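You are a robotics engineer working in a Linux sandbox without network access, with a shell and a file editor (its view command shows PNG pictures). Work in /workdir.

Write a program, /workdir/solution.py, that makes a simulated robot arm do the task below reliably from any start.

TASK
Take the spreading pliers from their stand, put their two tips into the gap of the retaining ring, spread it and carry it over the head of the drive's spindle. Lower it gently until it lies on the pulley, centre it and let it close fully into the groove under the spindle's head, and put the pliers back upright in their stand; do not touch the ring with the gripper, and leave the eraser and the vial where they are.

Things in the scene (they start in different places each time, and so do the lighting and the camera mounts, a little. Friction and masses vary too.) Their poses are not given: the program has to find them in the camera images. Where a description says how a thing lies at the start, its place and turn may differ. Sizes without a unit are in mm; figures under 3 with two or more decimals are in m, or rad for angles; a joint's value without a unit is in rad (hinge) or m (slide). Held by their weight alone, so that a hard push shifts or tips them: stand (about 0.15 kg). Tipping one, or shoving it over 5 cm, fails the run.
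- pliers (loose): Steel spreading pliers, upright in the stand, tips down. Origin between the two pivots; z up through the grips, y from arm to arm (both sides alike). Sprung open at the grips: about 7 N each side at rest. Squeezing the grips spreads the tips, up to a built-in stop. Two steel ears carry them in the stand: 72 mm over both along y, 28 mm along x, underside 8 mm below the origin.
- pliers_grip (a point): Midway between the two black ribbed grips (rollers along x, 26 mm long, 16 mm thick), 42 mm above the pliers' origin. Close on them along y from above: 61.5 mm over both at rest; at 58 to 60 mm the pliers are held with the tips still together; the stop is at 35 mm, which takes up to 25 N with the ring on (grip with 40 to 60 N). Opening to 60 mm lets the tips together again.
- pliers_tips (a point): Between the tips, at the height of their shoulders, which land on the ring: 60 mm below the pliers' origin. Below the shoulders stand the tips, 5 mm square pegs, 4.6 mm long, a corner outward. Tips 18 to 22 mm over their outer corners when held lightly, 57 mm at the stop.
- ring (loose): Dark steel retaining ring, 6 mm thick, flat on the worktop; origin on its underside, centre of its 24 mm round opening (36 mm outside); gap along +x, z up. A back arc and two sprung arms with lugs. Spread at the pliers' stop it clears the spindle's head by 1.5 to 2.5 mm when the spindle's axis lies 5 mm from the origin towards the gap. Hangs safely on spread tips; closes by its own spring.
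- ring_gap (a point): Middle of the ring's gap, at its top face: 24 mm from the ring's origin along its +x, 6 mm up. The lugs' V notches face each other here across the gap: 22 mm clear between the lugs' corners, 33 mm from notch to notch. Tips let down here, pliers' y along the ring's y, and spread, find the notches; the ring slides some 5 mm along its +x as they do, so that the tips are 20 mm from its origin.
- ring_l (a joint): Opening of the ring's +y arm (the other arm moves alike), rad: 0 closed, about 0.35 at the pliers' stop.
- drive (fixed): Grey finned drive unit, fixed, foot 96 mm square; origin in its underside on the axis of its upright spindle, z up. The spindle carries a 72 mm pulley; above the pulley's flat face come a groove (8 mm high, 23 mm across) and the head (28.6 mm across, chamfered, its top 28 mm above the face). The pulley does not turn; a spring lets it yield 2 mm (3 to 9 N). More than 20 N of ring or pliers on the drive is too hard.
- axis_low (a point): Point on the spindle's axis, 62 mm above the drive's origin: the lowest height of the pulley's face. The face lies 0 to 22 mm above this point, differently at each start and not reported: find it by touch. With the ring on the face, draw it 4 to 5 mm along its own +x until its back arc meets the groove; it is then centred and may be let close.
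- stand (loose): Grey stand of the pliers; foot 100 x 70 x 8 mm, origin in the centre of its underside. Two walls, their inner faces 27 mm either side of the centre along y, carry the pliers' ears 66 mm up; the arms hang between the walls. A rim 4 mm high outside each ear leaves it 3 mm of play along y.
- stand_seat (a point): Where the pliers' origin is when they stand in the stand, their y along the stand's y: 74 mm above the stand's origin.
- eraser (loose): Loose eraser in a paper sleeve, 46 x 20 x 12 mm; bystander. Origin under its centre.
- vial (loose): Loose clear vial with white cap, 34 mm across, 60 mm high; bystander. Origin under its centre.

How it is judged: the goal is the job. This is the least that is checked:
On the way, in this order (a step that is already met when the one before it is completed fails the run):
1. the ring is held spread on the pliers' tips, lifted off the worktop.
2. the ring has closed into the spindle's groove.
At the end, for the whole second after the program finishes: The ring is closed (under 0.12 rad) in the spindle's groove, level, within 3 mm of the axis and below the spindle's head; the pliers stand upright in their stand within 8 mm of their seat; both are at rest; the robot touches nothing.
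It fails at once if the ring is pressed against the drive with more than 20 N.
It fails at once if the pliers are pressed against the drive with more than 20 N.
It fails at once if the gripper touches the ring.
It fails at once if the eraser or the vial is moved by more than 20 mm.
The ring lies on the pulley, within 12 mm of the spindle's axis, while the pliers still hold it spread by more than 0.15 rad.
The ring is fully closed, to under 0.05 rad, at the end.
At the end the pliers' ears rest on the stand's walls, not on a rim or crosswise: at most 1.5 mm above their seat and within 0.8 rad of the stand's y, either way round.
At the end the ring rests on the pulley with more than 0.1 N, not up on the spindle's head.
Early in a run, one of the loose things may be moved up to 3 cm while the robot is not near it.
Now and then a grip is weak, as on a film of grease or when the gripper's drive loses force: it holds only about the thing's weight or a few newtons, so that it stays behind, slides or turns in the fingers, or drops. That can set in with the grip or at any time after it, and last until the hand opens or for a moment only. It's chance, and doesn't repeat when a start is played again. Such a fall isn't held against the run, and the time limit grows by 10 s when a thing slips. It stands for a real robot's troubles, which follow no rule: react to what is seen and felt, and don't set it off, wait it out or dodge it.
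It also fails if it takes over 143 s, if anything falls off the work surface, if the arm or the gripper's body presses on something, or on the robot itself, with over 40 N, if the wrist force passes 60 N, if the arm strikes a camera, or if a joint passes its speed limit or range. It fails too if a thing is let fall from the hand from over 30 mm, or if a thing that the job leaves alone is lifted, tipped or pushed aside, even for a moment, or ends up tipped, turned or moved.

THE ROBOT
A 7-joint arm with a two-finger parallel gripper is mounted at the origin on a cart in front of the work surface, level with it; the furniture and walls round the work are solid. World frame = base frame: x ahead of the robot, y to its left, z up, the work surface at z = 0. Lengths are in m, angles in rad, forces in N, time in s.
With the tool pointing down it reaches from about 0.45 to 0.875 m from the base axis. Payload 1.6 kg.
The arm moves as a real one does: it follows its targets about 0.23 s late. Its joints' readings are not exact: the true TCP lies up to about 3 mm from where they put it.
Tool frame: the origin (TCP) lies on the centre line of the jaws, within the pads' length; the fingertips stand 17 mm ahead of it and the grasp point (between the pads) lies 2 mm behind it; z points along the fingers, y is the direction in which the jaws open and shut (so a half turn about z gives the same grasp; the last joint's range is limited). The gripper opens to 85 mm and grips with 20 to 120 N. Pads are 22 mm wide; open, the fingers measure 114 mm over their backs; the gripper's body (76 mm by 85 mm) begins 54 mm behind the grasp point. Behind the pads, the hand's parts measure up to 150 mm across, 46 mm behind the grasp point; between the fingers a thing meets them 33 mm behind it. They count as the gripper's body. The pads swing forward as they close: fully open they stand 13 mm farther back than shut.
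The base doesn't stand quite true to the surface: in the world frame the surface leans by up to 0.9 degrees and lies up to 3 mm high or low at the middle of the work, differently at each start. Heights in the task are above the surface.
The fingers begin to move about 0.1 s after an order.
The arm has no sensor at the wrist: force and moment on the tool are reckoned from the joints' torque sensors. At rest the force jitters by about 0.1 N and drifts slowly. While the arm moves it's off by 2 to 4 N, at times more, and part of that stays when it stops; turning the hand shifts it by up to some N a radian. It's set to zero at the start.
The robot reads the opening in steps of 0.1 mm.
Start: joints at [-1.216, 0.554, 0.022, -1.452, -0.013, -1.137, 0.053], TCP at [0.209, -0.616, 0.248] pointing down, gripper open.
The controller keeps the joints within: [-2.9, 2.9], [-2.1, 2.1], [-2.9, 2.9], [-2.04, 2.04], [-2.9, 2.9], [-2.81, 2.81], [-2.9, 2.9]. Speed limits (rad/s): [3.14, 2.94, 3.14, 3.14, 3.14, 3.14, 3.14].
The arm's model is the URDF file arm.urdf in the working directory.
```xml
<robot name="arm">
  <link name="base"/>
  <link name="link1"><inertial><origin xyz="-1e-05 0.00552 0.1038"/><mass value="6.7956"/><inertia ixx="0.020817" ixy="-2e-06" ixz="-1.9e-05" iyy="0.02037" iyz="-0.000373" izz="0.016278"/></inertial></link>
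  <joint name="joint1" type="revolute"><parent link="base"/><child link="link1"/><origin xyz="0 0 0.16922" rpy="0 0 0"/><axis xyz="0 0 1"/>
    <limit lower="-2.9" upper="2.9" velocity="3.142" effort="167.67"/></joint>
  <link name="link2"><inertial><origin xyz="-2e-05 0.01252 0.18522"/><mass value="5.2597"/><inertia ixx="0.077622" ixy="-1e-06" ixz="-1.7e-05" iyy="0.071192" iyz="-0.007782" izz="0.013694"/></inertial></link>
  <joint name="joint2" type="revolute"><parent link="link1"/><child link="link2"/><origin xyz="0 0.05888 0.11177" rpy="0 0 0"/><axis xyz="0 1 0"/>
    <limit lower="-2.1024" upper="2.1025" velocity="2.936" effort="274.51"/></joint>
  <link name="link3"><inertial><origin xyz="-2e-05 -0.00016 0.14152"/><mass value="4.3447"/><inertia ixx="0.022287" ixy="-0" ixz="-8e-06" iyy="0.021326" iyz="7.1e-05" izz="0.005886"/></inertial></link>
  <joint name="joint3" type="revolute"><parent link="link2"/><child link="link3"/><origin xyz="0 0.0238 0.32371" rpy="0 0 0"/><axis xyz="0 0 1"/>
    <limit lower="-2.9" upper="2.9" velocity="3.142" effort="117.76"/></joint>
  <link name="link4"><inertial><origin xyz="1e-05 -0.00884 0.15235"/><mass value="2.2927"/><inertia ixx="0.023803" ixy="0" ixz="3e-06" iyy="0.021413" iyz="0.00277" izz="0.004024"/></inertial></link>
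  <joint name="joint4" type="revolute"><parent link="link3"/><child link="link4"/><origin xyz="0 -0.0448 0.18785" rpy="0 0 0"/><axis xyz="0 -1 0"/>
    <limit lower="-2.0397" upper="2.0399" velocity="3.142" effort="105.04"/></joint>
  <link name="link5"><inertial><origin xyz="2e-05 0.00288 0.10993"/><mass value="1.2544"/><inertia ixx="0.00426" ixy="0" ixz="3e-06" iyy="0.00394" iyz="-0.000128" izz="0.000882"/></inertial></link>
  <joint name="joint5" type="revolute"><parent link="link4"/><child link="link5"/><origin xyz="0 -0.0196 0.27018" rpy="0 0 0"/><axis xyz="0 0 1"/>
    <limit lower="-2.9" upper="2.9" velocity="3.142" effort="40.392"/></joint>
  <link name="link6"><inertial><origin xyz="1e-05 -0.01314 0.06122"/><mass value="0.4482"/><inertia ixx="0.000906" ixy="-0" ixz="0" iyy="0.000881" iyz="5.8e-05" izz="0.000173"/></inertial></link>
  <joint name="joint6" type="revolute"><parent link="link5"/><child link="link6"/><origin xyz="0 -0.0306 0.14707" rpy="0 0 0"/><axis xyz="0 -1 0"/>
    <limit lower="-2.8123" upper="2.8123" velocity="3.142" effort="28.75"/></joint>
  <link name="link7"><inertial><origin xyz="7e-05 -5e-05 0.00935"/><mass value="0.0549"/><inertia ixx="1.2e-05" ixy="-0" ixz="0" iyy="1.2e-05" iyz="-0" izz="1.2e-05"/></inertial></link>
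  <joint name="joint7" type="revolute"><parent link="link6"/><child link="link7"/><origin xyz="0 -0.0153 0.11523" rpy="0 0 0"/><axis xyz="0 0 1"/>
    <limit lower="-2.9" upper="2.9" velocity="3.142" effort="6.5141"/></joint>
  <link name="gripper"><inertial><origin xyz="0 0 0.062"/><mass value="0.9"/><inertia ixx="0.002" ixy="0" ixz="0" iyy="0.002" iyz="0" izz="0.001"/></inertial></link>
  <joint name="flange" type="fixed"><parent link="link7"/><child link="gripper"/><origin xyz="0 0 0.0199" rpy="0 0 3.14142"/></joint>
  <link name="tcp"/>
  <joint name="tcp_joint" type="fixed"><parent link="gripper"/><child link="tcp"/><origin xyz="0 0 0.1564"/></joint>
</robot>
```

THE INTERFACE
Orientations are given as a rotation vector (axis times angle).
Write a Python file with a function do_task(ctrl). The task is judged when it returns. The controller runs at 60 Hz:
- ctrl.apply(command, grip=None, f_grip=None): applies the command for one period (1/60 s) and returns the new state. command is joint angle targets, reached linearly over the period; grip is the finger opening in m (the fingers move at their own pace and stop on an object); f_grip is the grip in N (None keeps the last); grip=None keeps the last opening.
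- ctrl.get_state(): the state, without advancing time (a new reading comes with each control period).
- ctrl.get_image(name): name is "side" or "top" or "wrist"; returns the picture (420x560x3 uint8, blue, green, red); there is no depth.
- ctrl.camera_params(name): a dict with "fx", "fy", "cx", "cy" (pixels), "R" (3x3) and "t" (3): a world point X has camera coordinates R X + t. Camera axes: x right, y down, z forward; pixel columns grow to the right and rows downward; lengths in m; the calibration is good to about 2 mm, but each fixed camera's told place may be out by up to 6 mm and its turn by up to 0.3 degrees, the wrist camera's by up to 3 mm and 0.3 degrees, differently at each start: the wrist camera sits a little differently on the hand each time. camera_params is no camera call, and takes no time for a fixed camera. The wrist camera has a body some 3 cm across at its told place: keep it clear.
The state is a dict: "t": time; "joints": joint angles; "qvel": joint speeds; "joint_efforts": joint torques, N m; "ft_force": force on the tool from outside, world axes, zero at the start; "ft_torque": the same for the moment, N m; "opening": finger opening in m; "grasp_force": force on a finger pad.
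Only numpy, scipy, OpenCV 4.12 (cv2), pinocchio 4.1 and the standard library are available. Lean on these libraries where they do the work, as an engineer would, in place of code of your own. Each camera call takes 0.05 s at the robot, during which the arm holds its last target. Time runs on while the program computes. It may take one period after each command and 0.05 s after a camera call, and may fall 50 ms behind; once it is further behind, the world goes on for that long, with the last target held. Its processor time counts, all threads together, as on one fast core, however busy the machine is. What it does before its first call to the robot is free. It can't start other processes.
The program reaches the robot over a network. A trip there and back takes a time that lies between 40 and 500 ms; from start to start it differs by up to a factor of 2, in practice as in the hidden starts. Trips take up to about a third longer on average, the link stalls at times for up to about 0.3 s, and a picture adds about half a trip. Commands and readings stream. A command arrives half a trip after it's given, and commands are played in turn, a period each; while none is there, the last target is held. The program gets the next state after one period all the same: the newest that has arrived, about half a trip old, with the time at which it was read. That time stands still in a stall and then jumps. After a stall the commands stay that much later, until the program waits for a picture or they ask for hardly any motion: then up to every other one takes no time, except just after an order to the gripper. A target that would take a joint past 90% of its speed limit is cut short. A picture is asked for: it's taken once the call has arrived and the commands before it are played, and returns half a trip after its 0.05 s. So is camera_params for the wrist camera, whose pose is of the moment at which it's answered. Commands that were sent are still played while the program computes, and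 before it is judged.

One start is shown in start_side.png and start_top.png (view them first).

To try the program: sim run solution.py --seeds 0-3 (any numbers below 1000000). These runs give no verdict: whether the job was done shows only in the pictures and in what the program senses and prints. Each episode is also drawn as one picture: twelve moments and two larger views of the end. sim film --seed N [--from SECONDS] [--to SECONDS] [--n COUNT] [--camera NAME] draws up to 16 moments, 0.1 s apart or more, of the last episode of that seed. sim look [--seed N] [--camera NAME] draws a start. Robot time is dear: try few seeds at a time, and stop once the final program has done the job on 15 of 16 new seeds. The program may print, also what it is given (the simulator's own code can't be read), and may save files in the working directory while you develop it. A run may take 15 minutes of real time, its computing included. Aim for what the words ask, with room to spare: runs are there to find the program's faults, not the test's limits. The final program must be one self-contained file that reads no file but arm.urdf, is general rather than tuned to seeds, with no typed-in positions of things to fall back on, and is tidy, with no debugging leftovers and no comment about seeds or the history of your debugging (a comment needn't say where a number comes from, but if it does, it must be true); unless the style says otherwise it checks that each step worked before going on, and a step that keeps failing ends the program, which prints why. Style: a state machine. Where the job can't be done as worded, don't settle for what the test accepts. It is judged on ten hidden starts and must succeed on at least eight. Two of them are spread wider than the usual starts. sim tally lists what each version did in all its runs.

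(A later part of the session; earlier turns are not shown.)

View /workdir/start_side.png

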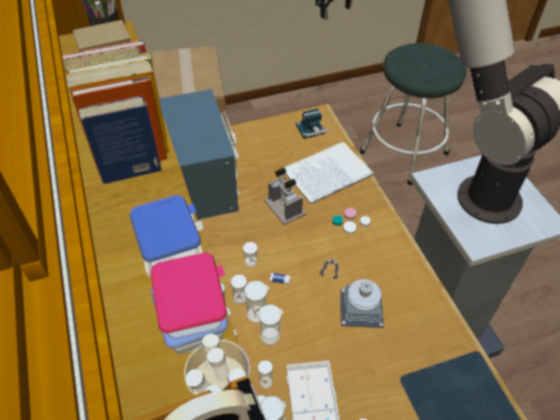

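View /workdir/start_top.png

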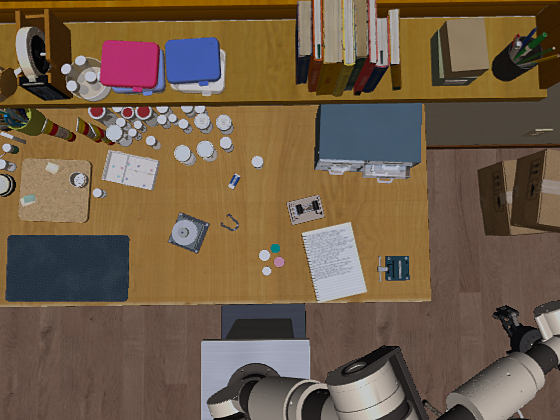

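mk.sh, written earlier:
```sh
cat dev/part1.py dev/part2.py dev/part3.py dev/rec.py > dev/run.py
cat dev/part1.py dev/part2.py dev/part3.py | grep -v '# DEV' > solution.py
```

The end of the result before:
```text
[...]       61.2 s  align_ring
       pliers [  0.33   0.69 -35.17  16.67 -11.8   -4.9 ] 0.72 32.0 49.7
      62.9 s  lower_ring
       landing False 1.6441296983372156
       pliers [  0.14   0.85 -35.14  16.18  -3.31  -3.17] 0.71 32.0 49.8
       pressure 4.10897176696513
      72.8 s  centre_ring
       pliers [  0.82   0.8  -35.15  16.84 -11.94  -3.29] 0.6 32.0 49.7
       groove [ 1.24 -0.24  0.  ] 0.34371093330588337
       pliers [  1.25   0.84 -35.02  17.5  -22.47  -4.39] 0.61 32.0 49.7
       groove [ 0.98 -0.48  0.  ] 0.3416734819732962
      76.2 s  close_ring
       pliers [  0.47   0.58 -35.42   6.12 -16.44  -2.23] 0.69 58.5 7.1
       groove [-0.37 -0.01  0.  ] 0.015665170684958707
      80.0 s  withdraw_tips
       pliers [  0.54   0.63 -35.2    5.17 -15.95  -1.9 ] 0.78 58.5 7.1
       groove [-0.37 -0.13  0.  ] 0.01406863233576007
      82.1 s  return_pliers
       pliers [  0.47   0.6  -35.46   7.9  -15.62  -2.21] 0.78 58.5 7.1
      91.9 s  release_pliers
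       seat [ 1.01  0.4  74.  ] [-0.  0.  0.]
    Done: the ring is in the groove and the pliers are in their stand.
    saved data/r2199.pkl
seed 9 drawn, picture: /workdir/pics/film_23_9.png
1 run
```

```bash
cd /workdir; cat > dev/t7.py <<'E'
import pickle,glob,numpy as np
from kin import *
np.set_printoptions(precision=1,suppress=True,linewidth=220)
k=Kin()
for n in sorted(glob.glob('data/r*.pkl')):
    L=pickle.load(open(n,'rb'))['log'];z=np.array([k.fk(x[0]).translation[2] for x in L])*1e3;v=np.diff(z)*60;F=np.array([x[2]['ft_force'][2] for x in L]);o=[]
    for sp in(1.5,2,4,8):
        m=np.r_[0,abs(v+sp)<.15,0];e=np.nonzero(np.diff(m))[0].reshape(-1,2)
        for a,b in e:
            if b-a<40: continue
            f=np.convolve(F,np.ones(6)/6,'same')-np.median(F[a-240:a])
            o.append('%g:free%4.1f pk%4.1f'%(sp,f[a:max(a+1,b-(0 if sp>2 else 80))].max(),f[a:b+50].max()))
    print(n[5:],' | '.join(o))
E
python3 dev/t7.py
```

```text
r2182.pkl 1.5:free 0.1 pk10.7 | 1.5:free 1.5 pk 7.8 | 2:free 0.5 pk14.3 | 8:free 1.8 pk 1.8
r2199.pkl 1.5:free 0.2 pk 9.4 | 1.5:free 0.1 pk 7.6 | 2:free 1.3 pk12.0 | 2:free 2.8 pk12.2 | 4:free 1.0 pk 1.0 | 8:free 0.9 pk 0.9
r2251.pkl 1.5:free-0.2 pk10.5 | 1.5:free 0.6 pk 6.5 | 2:free 1.9 pk 8.7 | 8:free 2.7 pk 2.7
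r3232.pkl 1.5:free 0.3 pk10.2 | 1.5:free 0.5 pk 5.6 | 2:free 1.8 pk12.8 | 8:free 1.3 pk 1.3
r4455.pkl 2:free 1.7 pk12.5
r4556.pkl 1.5:free 1.5 pk10.6 | 1.5:free 0.3 pk 0.7 | 1.5:free 0.1 pk10.4 | 1.5:free 5.7 pk14.8 | 2:free 0.1 pk13.7 | 2:free 1.6 pk14.3 | 4:free 1.2 pk 1.2 | 8:free 0.9 pk 0.9
r4705.pkl 1.5:free 0.2 pk11.0 | 1.5:free 1.3 pk 5.8 | 2:free 0.4 pk 7.6 | 8:free 0.8 pk 0.8
r624.pkl 1.5:free 0.6 pk11.3 | 1.5:free 0.5 pk 5.4 | 2:free 3.1 pk16.1 | 8:free 1.3 pk 1.3
r6626.pkl 1.5:free 0.3 pk10.3 | 1.5:free 2.8 pk 9.2 | 2:free 1.4 pk13.7 | 4:free 2.7 pk 2.7 | 8:free 0.3 pk 1.0
r6852.pkl 2:free 2.2 pk10.7 | 2:free 1.6 pk 7.2 | 2:free-0.7 pk 1.8
r7236.pkl 1.5:free 2.2 pk11.4 | 1.5:free 0.3 pk 6.7 | 2:free 0.5 pk12.6 | 4:free 2.7 pk 3.3 | 8:free 1.5 pk 1.5
r7699.pkl 1.5:free 1.7 pk11.8 | 1.5:free 1.6 pk 5.9 | 2:free 1.8 pk13.2 | 8:free 1.8 pk 1.9
r8133.pkl 1.5:free 0.5 pk10.9 | 1.5:free 1.5 pk 7.5 | 2:free 0.7 pk10.3 | 8:free 2.2 pk 2.2
r8249.pkl 1.5:free 2.1 pk14.4 | 1.5:free 0.4 pk 7.7 | 2:free 0.9 pk13.1 | 4:free 2.1 pk 2.1 | 8:free 0.2 pk 0.2
r8658.pkl 1.5:free 1.0 pk10.6 | 1.5:free-1.2 pk 2.8 | 1.5:free 0.5 pk 3.9 | 2:free 1.1 pk13.4 | 8:free 2.2 pk 2.8 | 8:free 2.7 pk 2.7
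r9055.pkl 1.5:free 2.0 pk11.2 | 1.5:free 1.0 pk 6.0 | 2:free 2.1 pk11.5 | 8:free 2.6 pk 2.6
r9324.pkl 1.5:free 0.6 pk10.7 | 1.5:free 3.1 pk 7.6 | 2:free 1.3 pk 8.8 | 8:free 2.1 pk 3.0
r9714.pkl 1.5:free 0.7 pk 9.6 | 1.5:free 2.3 pk 7.0 | 2:free 1.2 pk 8.9 | 4:free 1.4 pk 1.9 | 8:free 1.9 pk 1.9
```

```bash
cd /workdir; PYTHONPATH=dev python3 - <<'E'
from ed import ed
ed('dev/part2.py','''        The force reading wanders as the arm moves, so contact is a rise over its recent past.
        """
''','''        The force reading wanders as the arm moves, so its median over the last seconds is zero.
        """
        self.free_force = np.median(self.forces)
''','''            self.free_force = np.mean(list(self.forces)[:12])
''','','round(1.5 * RATE)','4 * RATE',' or self.state["opening"] > self.opening + 1.5 * MM','','so its median over the last seconds is zero','so its recent median is taken as zero')
ed('dev/part3.py','''        robot.shift([0, 0, np.clip(robot.pressure() - LIGHT_PRESSURE, 0, 8) * 0.25 * MM])
''','','''        for _ in range(3):
''','''        for _ in range(3):
            excess = np.clip(self.robot.pressure() - LIGHT_PRESSURE, 0, 6)
            self.robot.shift([0, 0, excess / PULLEY_STIFFNESS], least=0.2)
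''','MAX_FAILURES = 4','PULLEY_STIFFNESS = 4 / MM\nMAX_FAILURES = 4','5.0, 7.0','5.0, 6.0','landing - 4 * MM','landing - 3.5 * MM')
E
sh dev/mk.sh
(cat dev/run.py dev/inj.py; echo "_inject('take_pliers',0,330,.074)
Room.enough=lambda s:(print('room',s.clearance(s.EARS+TIPS_IN_GAP)),s.clearance(s.EARS+TIPS_IN_GAP)>.007)[1]") > dev/fa.py
sim run dev/fa.py --seeds 0 | grep -vE "   (ring|pliers) "; python3 dev/v.py 4455 "range(7,19)" "(100,20,500,350,1.2)"
```

View /workdir/m.png

```text
seed 0: ran (103.14 s, 1.18 s of it while the program computed)
  peaks (forces smoothed over 0.04 s; joint_speed as a share of its limit): {'wrist_N': 13.39, 'joint_speed': 0.56}
  printed:
       0.1 s  survey
       0.1 s  measure_spindle
      10.5 s  find_stand
      14.4 s  take_pliers
      18.2 s  lift_pliers
              failed: the pliers are not in the hand
      20.5 s  find_stand
      21.9 s  take_pliers
      25.7 s  lift_pliers
      28.0 s  find_ring
    room 0.0
      34.8 s  drag_ring_clear
              failed: the ring had too little room and has been moved
      44.4 s  find_ring
    room 0.009000001
      47.1 s  insert_tips
       miss [-0.3  -0.12  0.17]
      55.5 s  spread_ring
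      60.0 s  carry_ring
      63.9 s  align_ring
       miss [ 0.34  0.01 33.15]
      65.4 s  lower_ring
       landing False 1.1277199710758856
       pressure 3.5657043698428597
      75.3 s  centre_ring
       groove [ 1.58 -0.26  0.  ] 0.3417382854307888
       groove [ 0.59 -0.31  0.  ] 0.34140440058556354
      79.4 s  close_ring
       groove [-0.49 -0.02  0.  ] 0.015254631593949762
      83.2 s  withdraw_tips
       groove [-0.51 -0.04  0.  ] 0.014296781579377209
      85.4 s  return_pliers
      98.7 s  release_pliers
       seat [ 0.73  0.87 74.  ] [-0.01  0.    0.  ]
    Done: the ring is in the groove and the pliers are in their stand.
    saved data/r4455.pkl
seed 0 drawn, picture: /workdir/pics/film_25_0.png
1 run
```

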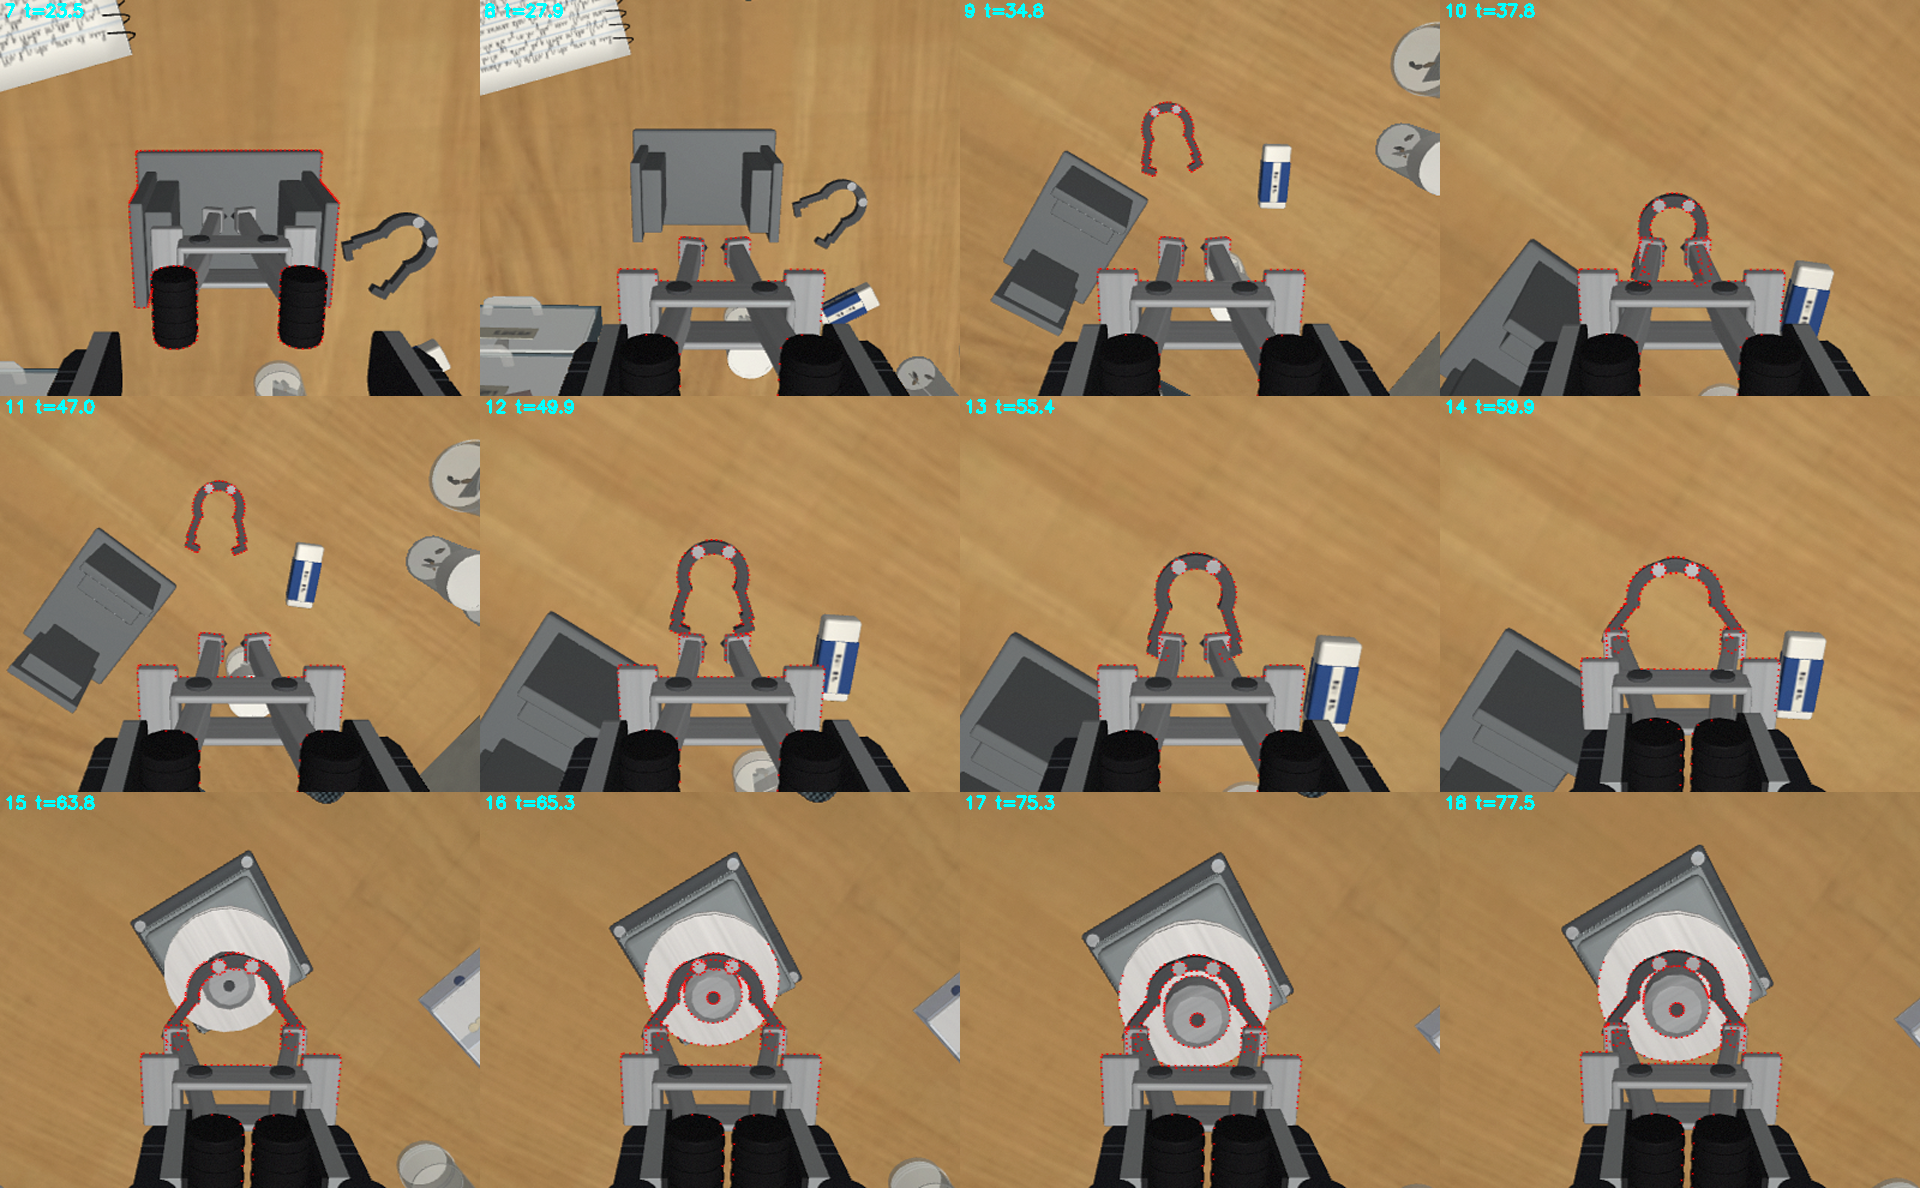

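```bash
cd /workdir; PYTHONPATH=dev python3 - <<'E'
from ed import ed
ed('dev/part3.py','''        return self.insert_tips if self.room.enough() else self.drag_ring_clear
''','''        if not self.room.enough():
            raise StepFailed("there is no room for the pliers at the gap", self.drag_ring_clear)
        return self.insert_tips
''','''        raise StepFailed("the ring had too little room and has been moved", self.find_ring)''','        return self.find_ring',
'''        if np.linalg.norm(self.look_at_groove()) > 2.5 * MM or self.ring[SPREAD] > 0.045:
''','''        miss = np.linalg.norm(self.look_at_groove())
        print(f"          ring {miss / MM:.1f} mm off the axis, {self.ring[SPREAD]:.3f} rad open")
        if miss > 2.5 * MM or self.ring[SPREAD] > 0.045:
''','''        print("   seat", miss * 1e3, pliers[3:6] - self.stand[3:6])  # DEV
''','''        print(f"          pliers {np.linalg.norm(miss[:2]) / MM:.1f} mm off their seat")
''')
ed('dev/part1.py','''            plan = self.plan(name, z, low - half * cell, (columns + 2 * half, rows + 2 * half), cell)''','''            plan = self.plan(name, z, low - half * cell, padded, cell)''','''        scores = np.ones''','''        padded = columns + 2 * half, rows + 2 * half
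        scores = np.ones''')
E
sh dev/mk.sh; awk 'length>100' solution.py; wc -l solution.py; sed -n 60,300p solution.py; sim run solution.py --seeds 200-207 > o.txt; grep -E "^seed [0-9]+:|peaks|failed|Giving|Done|Error| off |drawn" o.txt
```

```text
1031 solution.py
RING_THICKNESS = 6 * MM
RING_HINGE = np.array([-13, 7.5, 0]) * MM
SEAT_HEIGHT = 74 * MM
GRIP_HEIGHT = 42 * MM
TIPS = np.array([0, 0, -60]) * MM
FACE_HEIGHT = 73 * MM           # middle of the range of the pulley's face
HEAD_HEIGHT = 28 * MM
FULL_SPREAD = 0.34
RING_ON_TIPS = frame(make_pose([21.5 * MM, 0, -65.5 * MM], np.pi))

# What tells the inside of an outline from its outside.
GREY, DARK, LIGHT = range(3)

# Samples of outlines that run anticlockwise as the camera sees them; `flex` is the motion of
# each point per rad of spread.
Edges = namedtuple("Edges", "points tangents flex contrast")


def arc(radius, z=0.0, centre=(0.0, 0.0), start=0.0, stop=2 * np.pi, count=32):
    angle = np.linspace(start, stop, count + 1)
    return np.c_[centre[0] + radius * np.cos(angle), centre[1] + radius * np.sin(angle),
                 np.full(count + 1, z)]


def box(xs, ys, zs):
    """Corners of a box whose extents are given in mm."""
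    return np.array([(x, y, z) for x in xs for y in ys for z in zs]) * MM


def both_sides(solid):
    return [solid, solid * [1, -1, 1]]


def sample(line, contrast, step=1.2 * MM):
    """Edge samples along a polyline."""
    spans = np.diff(line, axis=0)
    lengths = np.linalg.norm(spans, axis=1)
    ends = np.cumsum(lengths)
    along = np.arange(step / 2, ends[-1], step)
    index = np.searchsorted(ends, along)
    tangents = spans[index] / lengths[index, None]
    points = line[index + 1] - tangents * (ends[index] - along)[:, None]
    return Edges(points, tangents, np.zeros_like(points), np.full(len(points), contrast))


def join(pieces):
    return Edges(*map(np.concatenate, zip(*pieces)))


def select(edges, keep):
    return Edges(*(field[keep] for field in edges))


def silhouette(solids, eye, contrast, hidden_by=(), step=1.2 * MM):
    """Outline of the union of convex solids, seen from a point above them."""
    def flat(points):
        return np.float32(1000 * (points[:, :2] - eye[:2]) / (eye[2] - points[:, 2:]))

    hulls = [cv2.convexHull(flat(solid))[:, 0] for solid in (*solids, *hidden_by)]
    pieces = []
    for i, solid in enumerate(solids):
        loop = cv2.convexHull(flat(solid), returnPoints=False).ravel()
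        edges = sample(solid[np.r_[loop, loop[0]]], contrast, step)
        for hull in hulls[:i] + hulls[i + 1:]:
            side = np.roll(hull, -1, axis=0) - hull
            offset = flat(edges.points)[:, None] - hull
            outside = side[:, 0] * offset[..., 1] < side[:, 1] * offset[..., 0]
            edges = select(edges, outside.any(axis=1))
        pieces.append(edges)
    return join(pieces)


STAND_FOOT = box((-35, 35), (-50, 50), (0.5, 7.5))
STAND_WALLS = both_sides(box((-25, 25), (39, 45), (8, 69.5)))
GRIPS = both_sides(np.vstack([arc(8 * MM, x, (22.75 * MM, GRIP_HEIGHT))[1:, [2, 0, 1]]
                              for x in (-12.5 * MM, 12.5 * MM)]))
EARS = both_sides(box((-14, 14), (23, 36), (-8, -4)))
BRIDGE = box((-9.5, 9.5), (-25, 25), (-8, 8))
PIVOT = np.array([0, 15, 0]) * MM
SHANK = np.vstack([box((-6, 6), (11, 19), (0,)), box((-4, 4), (6, 12), (-56,))])
SHOULDER = transform(frame(np.array([0, 8.7 * MM, -58 * MM, -0.3, 0, 0])),
                     box((-7, 7), (-5, 5), (-2, 2)))
FINGER = box((-11, 11), (0, 25), (-15, 30))
HEAD = np.vstack([arc(14.2 * MM, 8 * MM)[1:], arc(14.2 * MM, 24 * MM)[1:],
                  arc(10.3 * MM, HEAD_HEIGHT)[1:]])
DRIVE_FOOT = box((-48, 48), (-48, 48), (0, 8))
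RING_HULL = np.vstack([box((-18,), (-10, 10), (0, 6)), box((-10,), (-18, 18), (0, 6)),
                       box((32,), (-22, 22), (0, 6))])
RING_LUG = np.array([(21.7, 21.2, 0), (22.4, 19.6, 0), (27.7, 21.8, 0), (31.9, 13.2, 0),
                     (28.0, 11.2, 0), (25.5, 16.5, 0), (20.1, 14.2, 0), (19.2, 15.8, 0),
                     (7.1, 11.9, 0)])[::-1] * MM
RING_ARM = np.vstack([arc(12 * MM, start=2.62, stop=1.02, count=10), RING_LUG,
                      arc(18 * MM, start=1.15, stop=2.62, count=10)])
RING_BACK = [arc(18 * MM, start=2.62, stop=3.66, count=8),
             arc(12 * MM, start=3.66, stop=2.62, count=8)]


def ring_edges(eye, spread):
    """The ring's silhouette and its two bright hinge pins."""
    pieces = [sample(line, DARK) for line in RING_BACK]
    hinges = both_sides(RING_HINGE)
    for sign, hinge, line in zip((1, -1), hinges, both_sides(RING_ARM)):
        turn = pin.rpy.rpyToMatrix(0.0, 0.0, sign * spread)
        arm = sample((line[::sign] - hinge) @ turn.T + hinge, DARK)
        pieces.append(arm._replace(flex=np.cross([0, 0, sign], arm.points - hinge)))
    edges = join(pieces)
    for hinge in hinges:
        edges = select(edges, np.linalg.norm(edges.points - hinge, axis=1) > 5 * MM)
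    outward = np.cross(edges.tangents, [0, 0, 1])
    facing_away = np.sum(outward * (eye - edges.points), axis=1) < 0
    edges.points[facing_away, Z] = RING_THICKNESS
    return join([edges] + [sample(arc(3.3 * MM, 6.3 * MM, hinge), LIGHT) for hinge in hinges])


def spindle_edges(eye, spread):
    """Pulley, head and the dark dot on the head, about the middle of the pulley's face."""
    rim = sample(arc(35.9 * MM), LIGHT, 2 * MM)
    rim = select(rim, np.sum(rim.points * (eye - rim.points), axis=1) < 0)
    dot = sample(arc(3 * MM, HEAD_HEIGHT + 0.2 * MM), DARK, 0.6 * MM)
    return join([rim, silhouette([HEAD], eye, DARK), dot])


def stand_edges(eye, spread):
    seated = [solid + [0, 0, SEAT_HEIGHT] for solid in GRIPS + [np.vstack(EARS)]]
    return silhouette([STAND_FOOT] + STAND_WALLS, eye, GREY, seated)


def grip_edges(eye, spread):
    return silhouette(GRIPS, eye, DARK)


def pliers_solids(opening):
    """The grips, shanks and shoulders of the pliers when squeezed to the given opening."""
    angle = np.interp(opening, [35 * MM, 61.5 * MM], [0.31, 0.0])
    turn = pin.rpy.rpyToMatrix(angle, 0.0, 0.0)
    return [both_sides((solid - PIVOT) @ turn.T + PIVOT) for solid in (GRIPS[0], SHANK, SHOULDER)]


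def pliers_shape(opening, with_ring):
    """Shape of the pliers in the hand, bare or with the ring spread on their tips."""
    grips, shanks, shoulders = pliers_solids(opening)

    def pliers_edges(eye, spread):
        rubber = silhouette(grips, eye, DARK, step=2.5 * MM)
        steel = silhouette(EARS + [BRIDGE] + shoulders, eye, GREY, grips + shanks)
        steel.contrast[steel.tangents[:, Y] > 0.8] = DARK
        pieces = [select(rubber, np.abs(rubber.points[:, Y]) < grips[0][:, Y].mean() + 3 * MM),
                  select(steel, steel.points[:, X] > -6 * MM)]
        if with_ring:
            ring = ring_edges(RING_ON_TIPS.actInv(eye), FULL_SPREAD)
            ring = select(ring, ring.points[:, X] < 10 * MM)
            pieces.append(ring._replace(points=transform(RING_ON_TIPS, ring.points),
                                        tangents=ring.tangents @ RING_ON_TIPS.rotation.T))
        return join(pieces)

    return pliers_edges


def footprint(solid):
    return cv2.convexHull(np.float32(solid[:, :2]))[:, 0]


# A layer of a search template: polygons that stand out from a band around them in one of View.maps.
Layer = namedtuple("Layer", "z map polygons band weight")
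RING_PLAN = [line[:, :2] for line in both_sides(RING_ARM) + [np.vstack(RING_BACK)]]
RING_LAYERS = [Layer(4 * MM, "thin", RING_PLAN, 7 * MM, 1),
               Layer(4 * MM, "dark", RING_PLAN, 7 * MM, 1)]
STAND_LAYERS = [Layer(6 * MM, "grey", [footprint(STAND_FOOT)], 12 * MM, 4),
                Layer(SEAT_HEIGHT + GRIP_HEIGHT, "dark", list(map(footprint, GRIPS)), 8 * MM, 1)]
DRIVE_LAYERS = [Layer(10 * MM, "grey", [footprint(DRIVE_FOOT)], 12 * MM, 1),
                Layer(FACE_HEIGHT, "pale", [arc(36 * MM)[:, :2]], 10 * MM, 1)]


# ---------------------------------------------------------------------------------------- vision

def disc(width):
    return cv2.getStructuringElement(cv2.MORPH_ELLIPSE, (width, width))


class View:
    """A picture and the camera's placement when it was taken."""

    def __init__(self, image, lens, camera):
        self.matrix = np.array([[lens["fx"], 0, lens["cx"]], [0, lens["fy"], lens["cy"]],
                                [0, 0, 1]])
        self.camera = camera
        self.hidden = np.zeros(image.shape[:2], np.uint8)
        blue, _, red = cv2.split(np.float32(image))
        tint = (red - blue) / (red + blue + 10)
        wood = tint[::4, ::4] >= min(0.2, tint[::4, ::4].max())
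        wood_red, wood_tint = np.median(red[::4, ::4][wood]), np.median(tint[::4, ::4][wood])
        red, blue = red / wood_red, blue / wood_red
        grey = np.clip(1.6 - 2 * tint / wood_tint, 0, 1)
        width = 2 * round(8 * MM * lens["fx"] / camera.translation[Z]) + 1
        thin = cv2.morphologyEx(grey, cv2.MORPH_TOPHAT, disc(width))
        self.maps = {"grey": grey, "thin": thin, "dark": np.clip(2 - 2 * red, 0, 2),
                     "pale": np.clip(blue, 0, 1.2) * grey}
        self.rising_outward = {GREY: red - blue, DARK: red, LIGHT: -blue}

    def project(self, points):
        rays = transform(self.camera.inverse(), points) @ self.matrix.T
        return rays[:, :2] / rays[:, 2:]

    def hide(self, solids, margin=3):
        """Leave whatever lies behind these convex solids out of searches and fits."""
        for solid in solids:
            hull = cv2.convexHull(np.int32(self.project(solid)))
            cv2.fillConvexPoly(self.hidden, hull, 1)
            cv2.polylines(self.hidden, [hull], True, 1, 2 * margin + 1)

    def plan(self, name, z, corner, size, cell):
        """A map laid on the level plane at height z: columns along x, rows along y."""
        plane = np.array([[cell, 0, corner[0]], [0, cell, corner[1]], [0, 0, z], [0, 0, 1]])
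        warp = self.matrix @ self.camera.inverse().homogeneous[:3] @ plane
        return cv2.warpPerspective(self.maps[name] * (1 - self.hidden), warp, size,
                                   flags=cv2.INTER_LINEAR | cv2.WARP_INVERSE_MAP)

    def search(self, layers, low, high, yaws, cell):
        """Best match of a template with its origin between two corners: (pose, score)."""
        low = np.asarray(low)
        columns, rows = (int(n) for n in (high - low) / cell)
        half = int(85 * MM / cell)
        padded = columns + 2 * half, rows + 2 * half
        scores = np.ones((len(yaws), rows, columns), np.float32)
        for z, name, polygons, band, weight in layers:
            plan = self.plan(name, z, low - half * cell, padded, cell)
            brush = disc(2 * round(band / cell) + 1)
            for score, yaw in zip(scores, yaws):
                turn = pin.rpy.rpyToMatrix(0.0, 0.0, yaw)[:2, :2]
                inside = np.zeros((2 * half + 1,) * 2, np.uint8)
                for polygon in polygons:
                    corners = np.int32(16 * (polygon @ turn.T / cell + half))
                    cv2.fillPoly(inside, [corners], 1, shift=4)
                around = cv2.dilate(inside, brush) - inside
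                left, top, width, height = cv2.boundingRect(around)
                kernel = np.float32(inside / inside.sum() - around / around.sum())
                match = cv2.matchTemplate(
                    plan[top:top + height + rows - 1, left:left + width + columns - 1],
                    kernel[top:top + height, left:left + width], cv2.TM_CCORR)
                score *= np.maximum(match, 0) ** weight
        best, row, column = np.unravel_index(scores.argmax(), scores.shape)
seed 200: ran (83.09 s, 0.57 s of it while the program computed)
  peaks (forces smoothed over 0.04 s; joint_speed as a share of its limit): {'wrist_N': 14.1, 'joint_speed': 0.56}
              ring 0.4 mm off the axis, 0.014 rad open
              pliers 1.6 mm off their seat
    Done: the ring is in the groove and the pliers are in their stand.
seed 201: ran (81.26 s, 0.52 s of it while the program computed)
  peaks (forces smoothed over 0.04 s; joint_speed as a share of its limit): {'wrist_N': 13.49, 'joint_speed': 0.56}
              ring 0.3 mm off the axis, 0.013 rad open
              pliers 2.2 mm off their seat
    Done: the ring is in the groove and the pliers are in their stand.
seed 202: ran (81.62 s, 0.62 s of it while the program computed)
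  peaks (forces smoothed over 0.04 s; joint_speed as a share of its limit): {'wrist_N': 14.61, 'joint_speed': 0.56}
              ring 0.7 mm off the axis, 0.014 rad open
              pliers 0.9 mm off their seat
    Done: the ring is in the groove and the pliers are in their stand.
seed 203: ran (76.83 s, 0.68 s of it while the program computed)
  peaks (forces smoothed over 0.04 s; joint_speed as a share of its limit): {'wrist_N': 11.75, 'joint_speed': 0.56}
              ring 0.4 mm off the axis, 0.015 rad open
              pliers 2.1 mm off their seat
    Done: the ring is in the groove and the pliers are in their stand.
seed 204: ran (82.38 s, 0.65 s of it while the program computed)
  peaks (forces smoothed over 0.04 s; joint_speed as a share of its limit): {'wrist_N': 12.86, 'joint_speed': 0.56}
              ring 0.5 mm off the axis, 0.012 rad open
              pliers 1.4 mm off their seat
    Done: the ring is in the groove and the pliers are in their stand.
seed 205: ran (74.33 s, 0.8 s of it while the program computed)
  peaks (forces smoothed over 0.04 s; joint_speed as a share of its limit): {'wrist_N': 12.51, 'joint_speed': 0.56}
              ring 0.6 mm off the axis, 0.012 rad open
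              pliers 1.6 mm off their seat
    Done: the ring is in the groove and the pliers are in their stand.
seed 206: ran (74.41 s, 0.7 s of it while the program computed)
  peaks (forces smoothed over 0.04 s; joint_speed as a share of its limit): {'wrist_N': 15.01, 'joint_speed': 0.56}
              ring 0.4 mm off the axis, 0.014 rad open
              pliers 1.7 mm off their seat
    Done: the ring is in the groove and the pliers are in their stand.
seed 207: ran (79.97 s, 0.72 s of it while the program computed)
  peaks (forces smoothed over 0.04 s; joint_speed as a share of its limit): {'wrist_N': 12.07, 'joint_speed': 0.56}
              ring 0.8 mm off the axis, 0.017 rad open
              pliers 1.1 mm off their seat
    Done: the ring is in the groove and the pliers are in their stand.
seed 200 drawn, picture: /workdir/pics/film_33_200.png
seed 201 drawn, picture: /workdir/pics/film_33_201.png
seed 202 drawn, picture: /workdir/pics/film_33_202.png
seed 203 drawn, picture: /workdir/pics/film_33_203.png
seed 204 drawn, picture: /workdir/pics/film_33_204.png
seed 205 drawn, picture: /workdir/pics/film_33_205.png
seed 206 drawn, picture: /workdir/pics/film_33_206.png
seed 207 drawn, picture: /workdir/pics/film_33_207.png
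```

```bash
cd /workdir; sim run solution.py --seeds 208-215 > o2.txt; grep -E "^seed [0-9]+:|peaks|failed|Giving|Done|Error| off " o2.txt; sim tally
python3 - <<'E'
import cv2,glob,sys,numpy as np
sys.path.insert(0,'dev');from show import montage
o=[]
for s in range(200,216):
    im=cv2.imread(glob.glob(f'pics/film_*_{s}.png')[0])[675:]
    a=cv2.resize(im[110:350,200:440],(300,300));b=cv2.resize(im[170:310,720:880],(343,300),interpolation=cv2.INTER_CUBIC)
    o.append(cv2.putText(np.hstack([a,b]),str(s),(4,20),0,.7,(255,255,255),2))
montage(o,3)
E
```

View /workdir/m.png

```text
seed 208: ran (79.68 s, 0.78 s of it while the program computed)
  peaks (forces smoothed over 0.04 s; joint_speed as a share of its limit): {'wrist_N': 13.7, 'joint_speed': 0.56}
              ring 0.6 mm off the axis, 0.016 rad open
              pliers 1.3 mm off their seat
    Done: the ring is in the groove and the pliers are in their stand.
seed 209: ran (79.23 s, 0.51 s of it while the program computed)
  peaks (forces smoothed over 0.04 s; joint_speed as a share of its limit): {'wrist_N': 15.02, 'joint_speed': 0.56}
              ring 0.8 mm off the axis, 0.015 rad open
              pliers 1.3 mm off their seat
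    Done: the ring is in the groove and the pliers are in their stand.
seed 210: ran (76.38 s, 0.44 s of it while the program computed)
  peaks (forces smoothed over 0.04 s; joint_speed as a share of its limit): {'wrist_N': 15.96, 'joint_speed': 0.56}
              ring 0.5 mm off the axis, 0.012 rad open
              pliers 1.0 mm off their seat
    Done: the ring is in the groove and the pliers are in their stand.
seed 211: ran (79.01 s, 0.74 s of it while the program computed)
  peaks (forces smoothed over 0.04 s; joint_speed as a share of its limit): {'wrist_N': 12.84, 'joint_speed': 0.56}
              ring 0.6 mm off the axis, 0.014 rad open
              pliers 1.3 mm off their seat
    Done: the ring is in the groove and the pliers are in their stand.
seed 212: ran (81.98 s, 0.78 s of it while the program computed)
  peaks (forces smoothed over 0.04 s; joint_speed as a share of its limit): {'wrist_N': 11.94, 'joint_speed': 0.56}
              ring 0.7 mm off the axis, 0.014 rad open
              pliers 0.9 mm off their seat
    Done: the ring is in the groove and the pliers are in their stand.
seed 213: ran (73.87 s, 0.62 s of it while the program computed)
  peaks (forces smoothed over 0.04 s; joint_speed as a share of its limit): {'wrist_N': 11.75, 'joint_speed': 0.56}
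              ring 0.5 mm off the axis, 0.015 rad open
              pliers 1.7 mm off their seat
    Done: the ring is in the groove and the pliers are in their stand.
seed 214: ran (80.77 s, 0.62 s of it while the program computed)
  peaks (forces smoothed over 0.04 s; joint_speed as a share of its limit): {'wrist_N': 13.43, 'joint_speed': 0.56}
              ring 0.5 mm off the axis, 0.011 rad open
              pliers 1.8 mm off their seat
    Done: the ring is in the groove and the pliers are in their stand.
seed 215: ran (79.8 s, 0.68 s of it while the program computed)
  peaks (forces smoothed over 0.04 s; joint_speed as a share of its limit): {'wrist_N': 13.14, 'joint_speed': 0.56}
              ring 0.8 mm off the axis, 0.015 rad open
              pliers 0.6 mm off their seat
    Done: the ring is in the groove and the pliers are in their stand.
version 1, dev/p0.py: 1 runs, on seeds 0; peak wrist force 0 N, highest fall 0 mm, largest shift of a thing to be left alone 0 mm
version 2, dev/p1.py: 1 runs, on seeds 0; peak wrist force 1 N, highest fall 0 mm, largest shift of a thing to be left alone 1 mm
version 3, dev/run.py: 1 runs, on seeds 1; peak wrist force 24 N, highest fall 2 mm, largest shift of a thing to be left alone 1 mm
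version 4, dev/run.py: 2 runs, on seeds 2-3; peak wrist force 18 N, highest fall 0 mm, largest shift of a thing to be left alone 1 mm
version 5, dev/run.py: 4 runs, on seeds 0,2,4-5; peak wrist force 19 N, highest fall 0 mm, largest shift of a thing to be left alone 1 mm
version 6, dev/run.py: 8 runs, on seeds 6-13; peak wrist force 14 N, highest fall 0 mm, largest shift of a thing to be left alone 1 mm
version 7, dev/run.py: 4 runs, on seeds 1031,1072,1081,1093; peak wrist force 14 N, highest fall 0 mm, largest shift of a thing to be left alone 1 mm
version 8, dev/fa.py: 1 runs, on seeds 0; peak wrist force 12 N, highest fall 0 mm, largest shift of a thing to be left alone 1 mm
version 9, dev/fc.py: 1 runs, on seeds 9; peak wrist force 13 N, highest fall 0 mm, largest shift of a thing to be left alone 1 mm
version 10, dev/fb.py: 1 runs, on seeds 4; peak wrist force 14 N, highest fall 2 mm, largest shift of a thing to be left alone 0 mm
version 11, dev/fa.py: 1 runs, on seeds 0; peak wrist force 13 N, highest fall 0 mm, largest shift of a thing to be left alone 1 mm
version 12, solution.py as it stands: 16 runs, on seeds 200-215; peak wrist force 16 N, highest fall 0 mm, largest shift of a thing to be left alone 1 mm
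```

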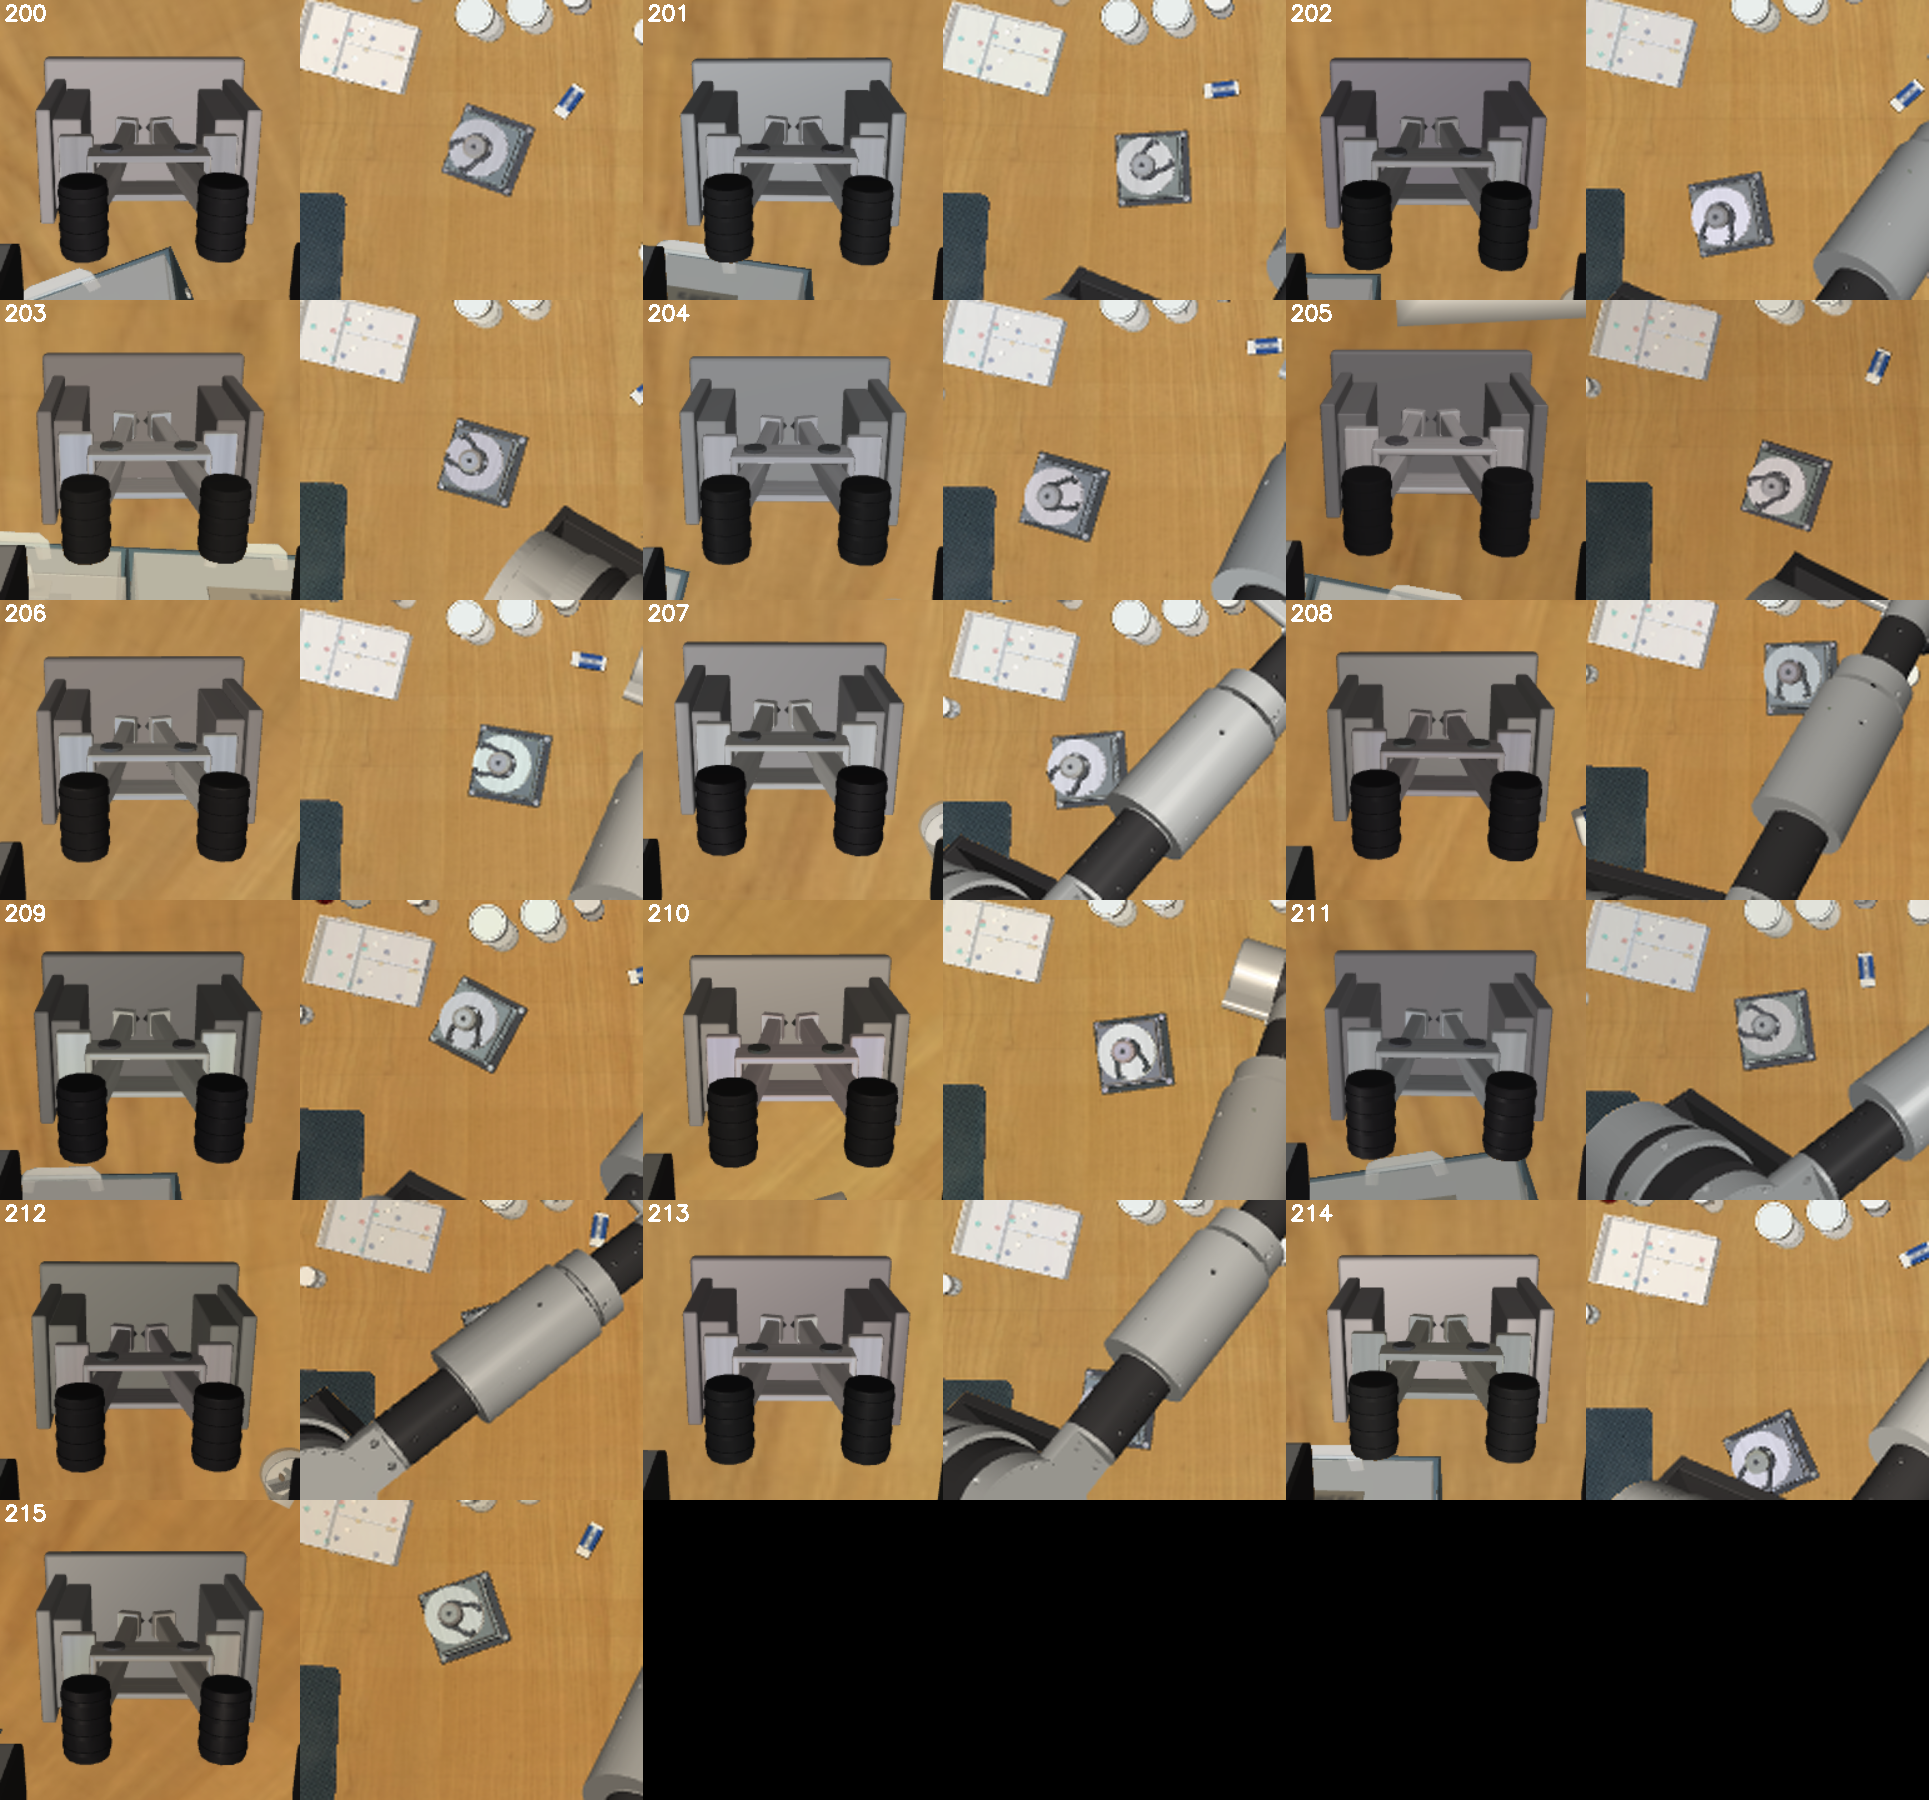

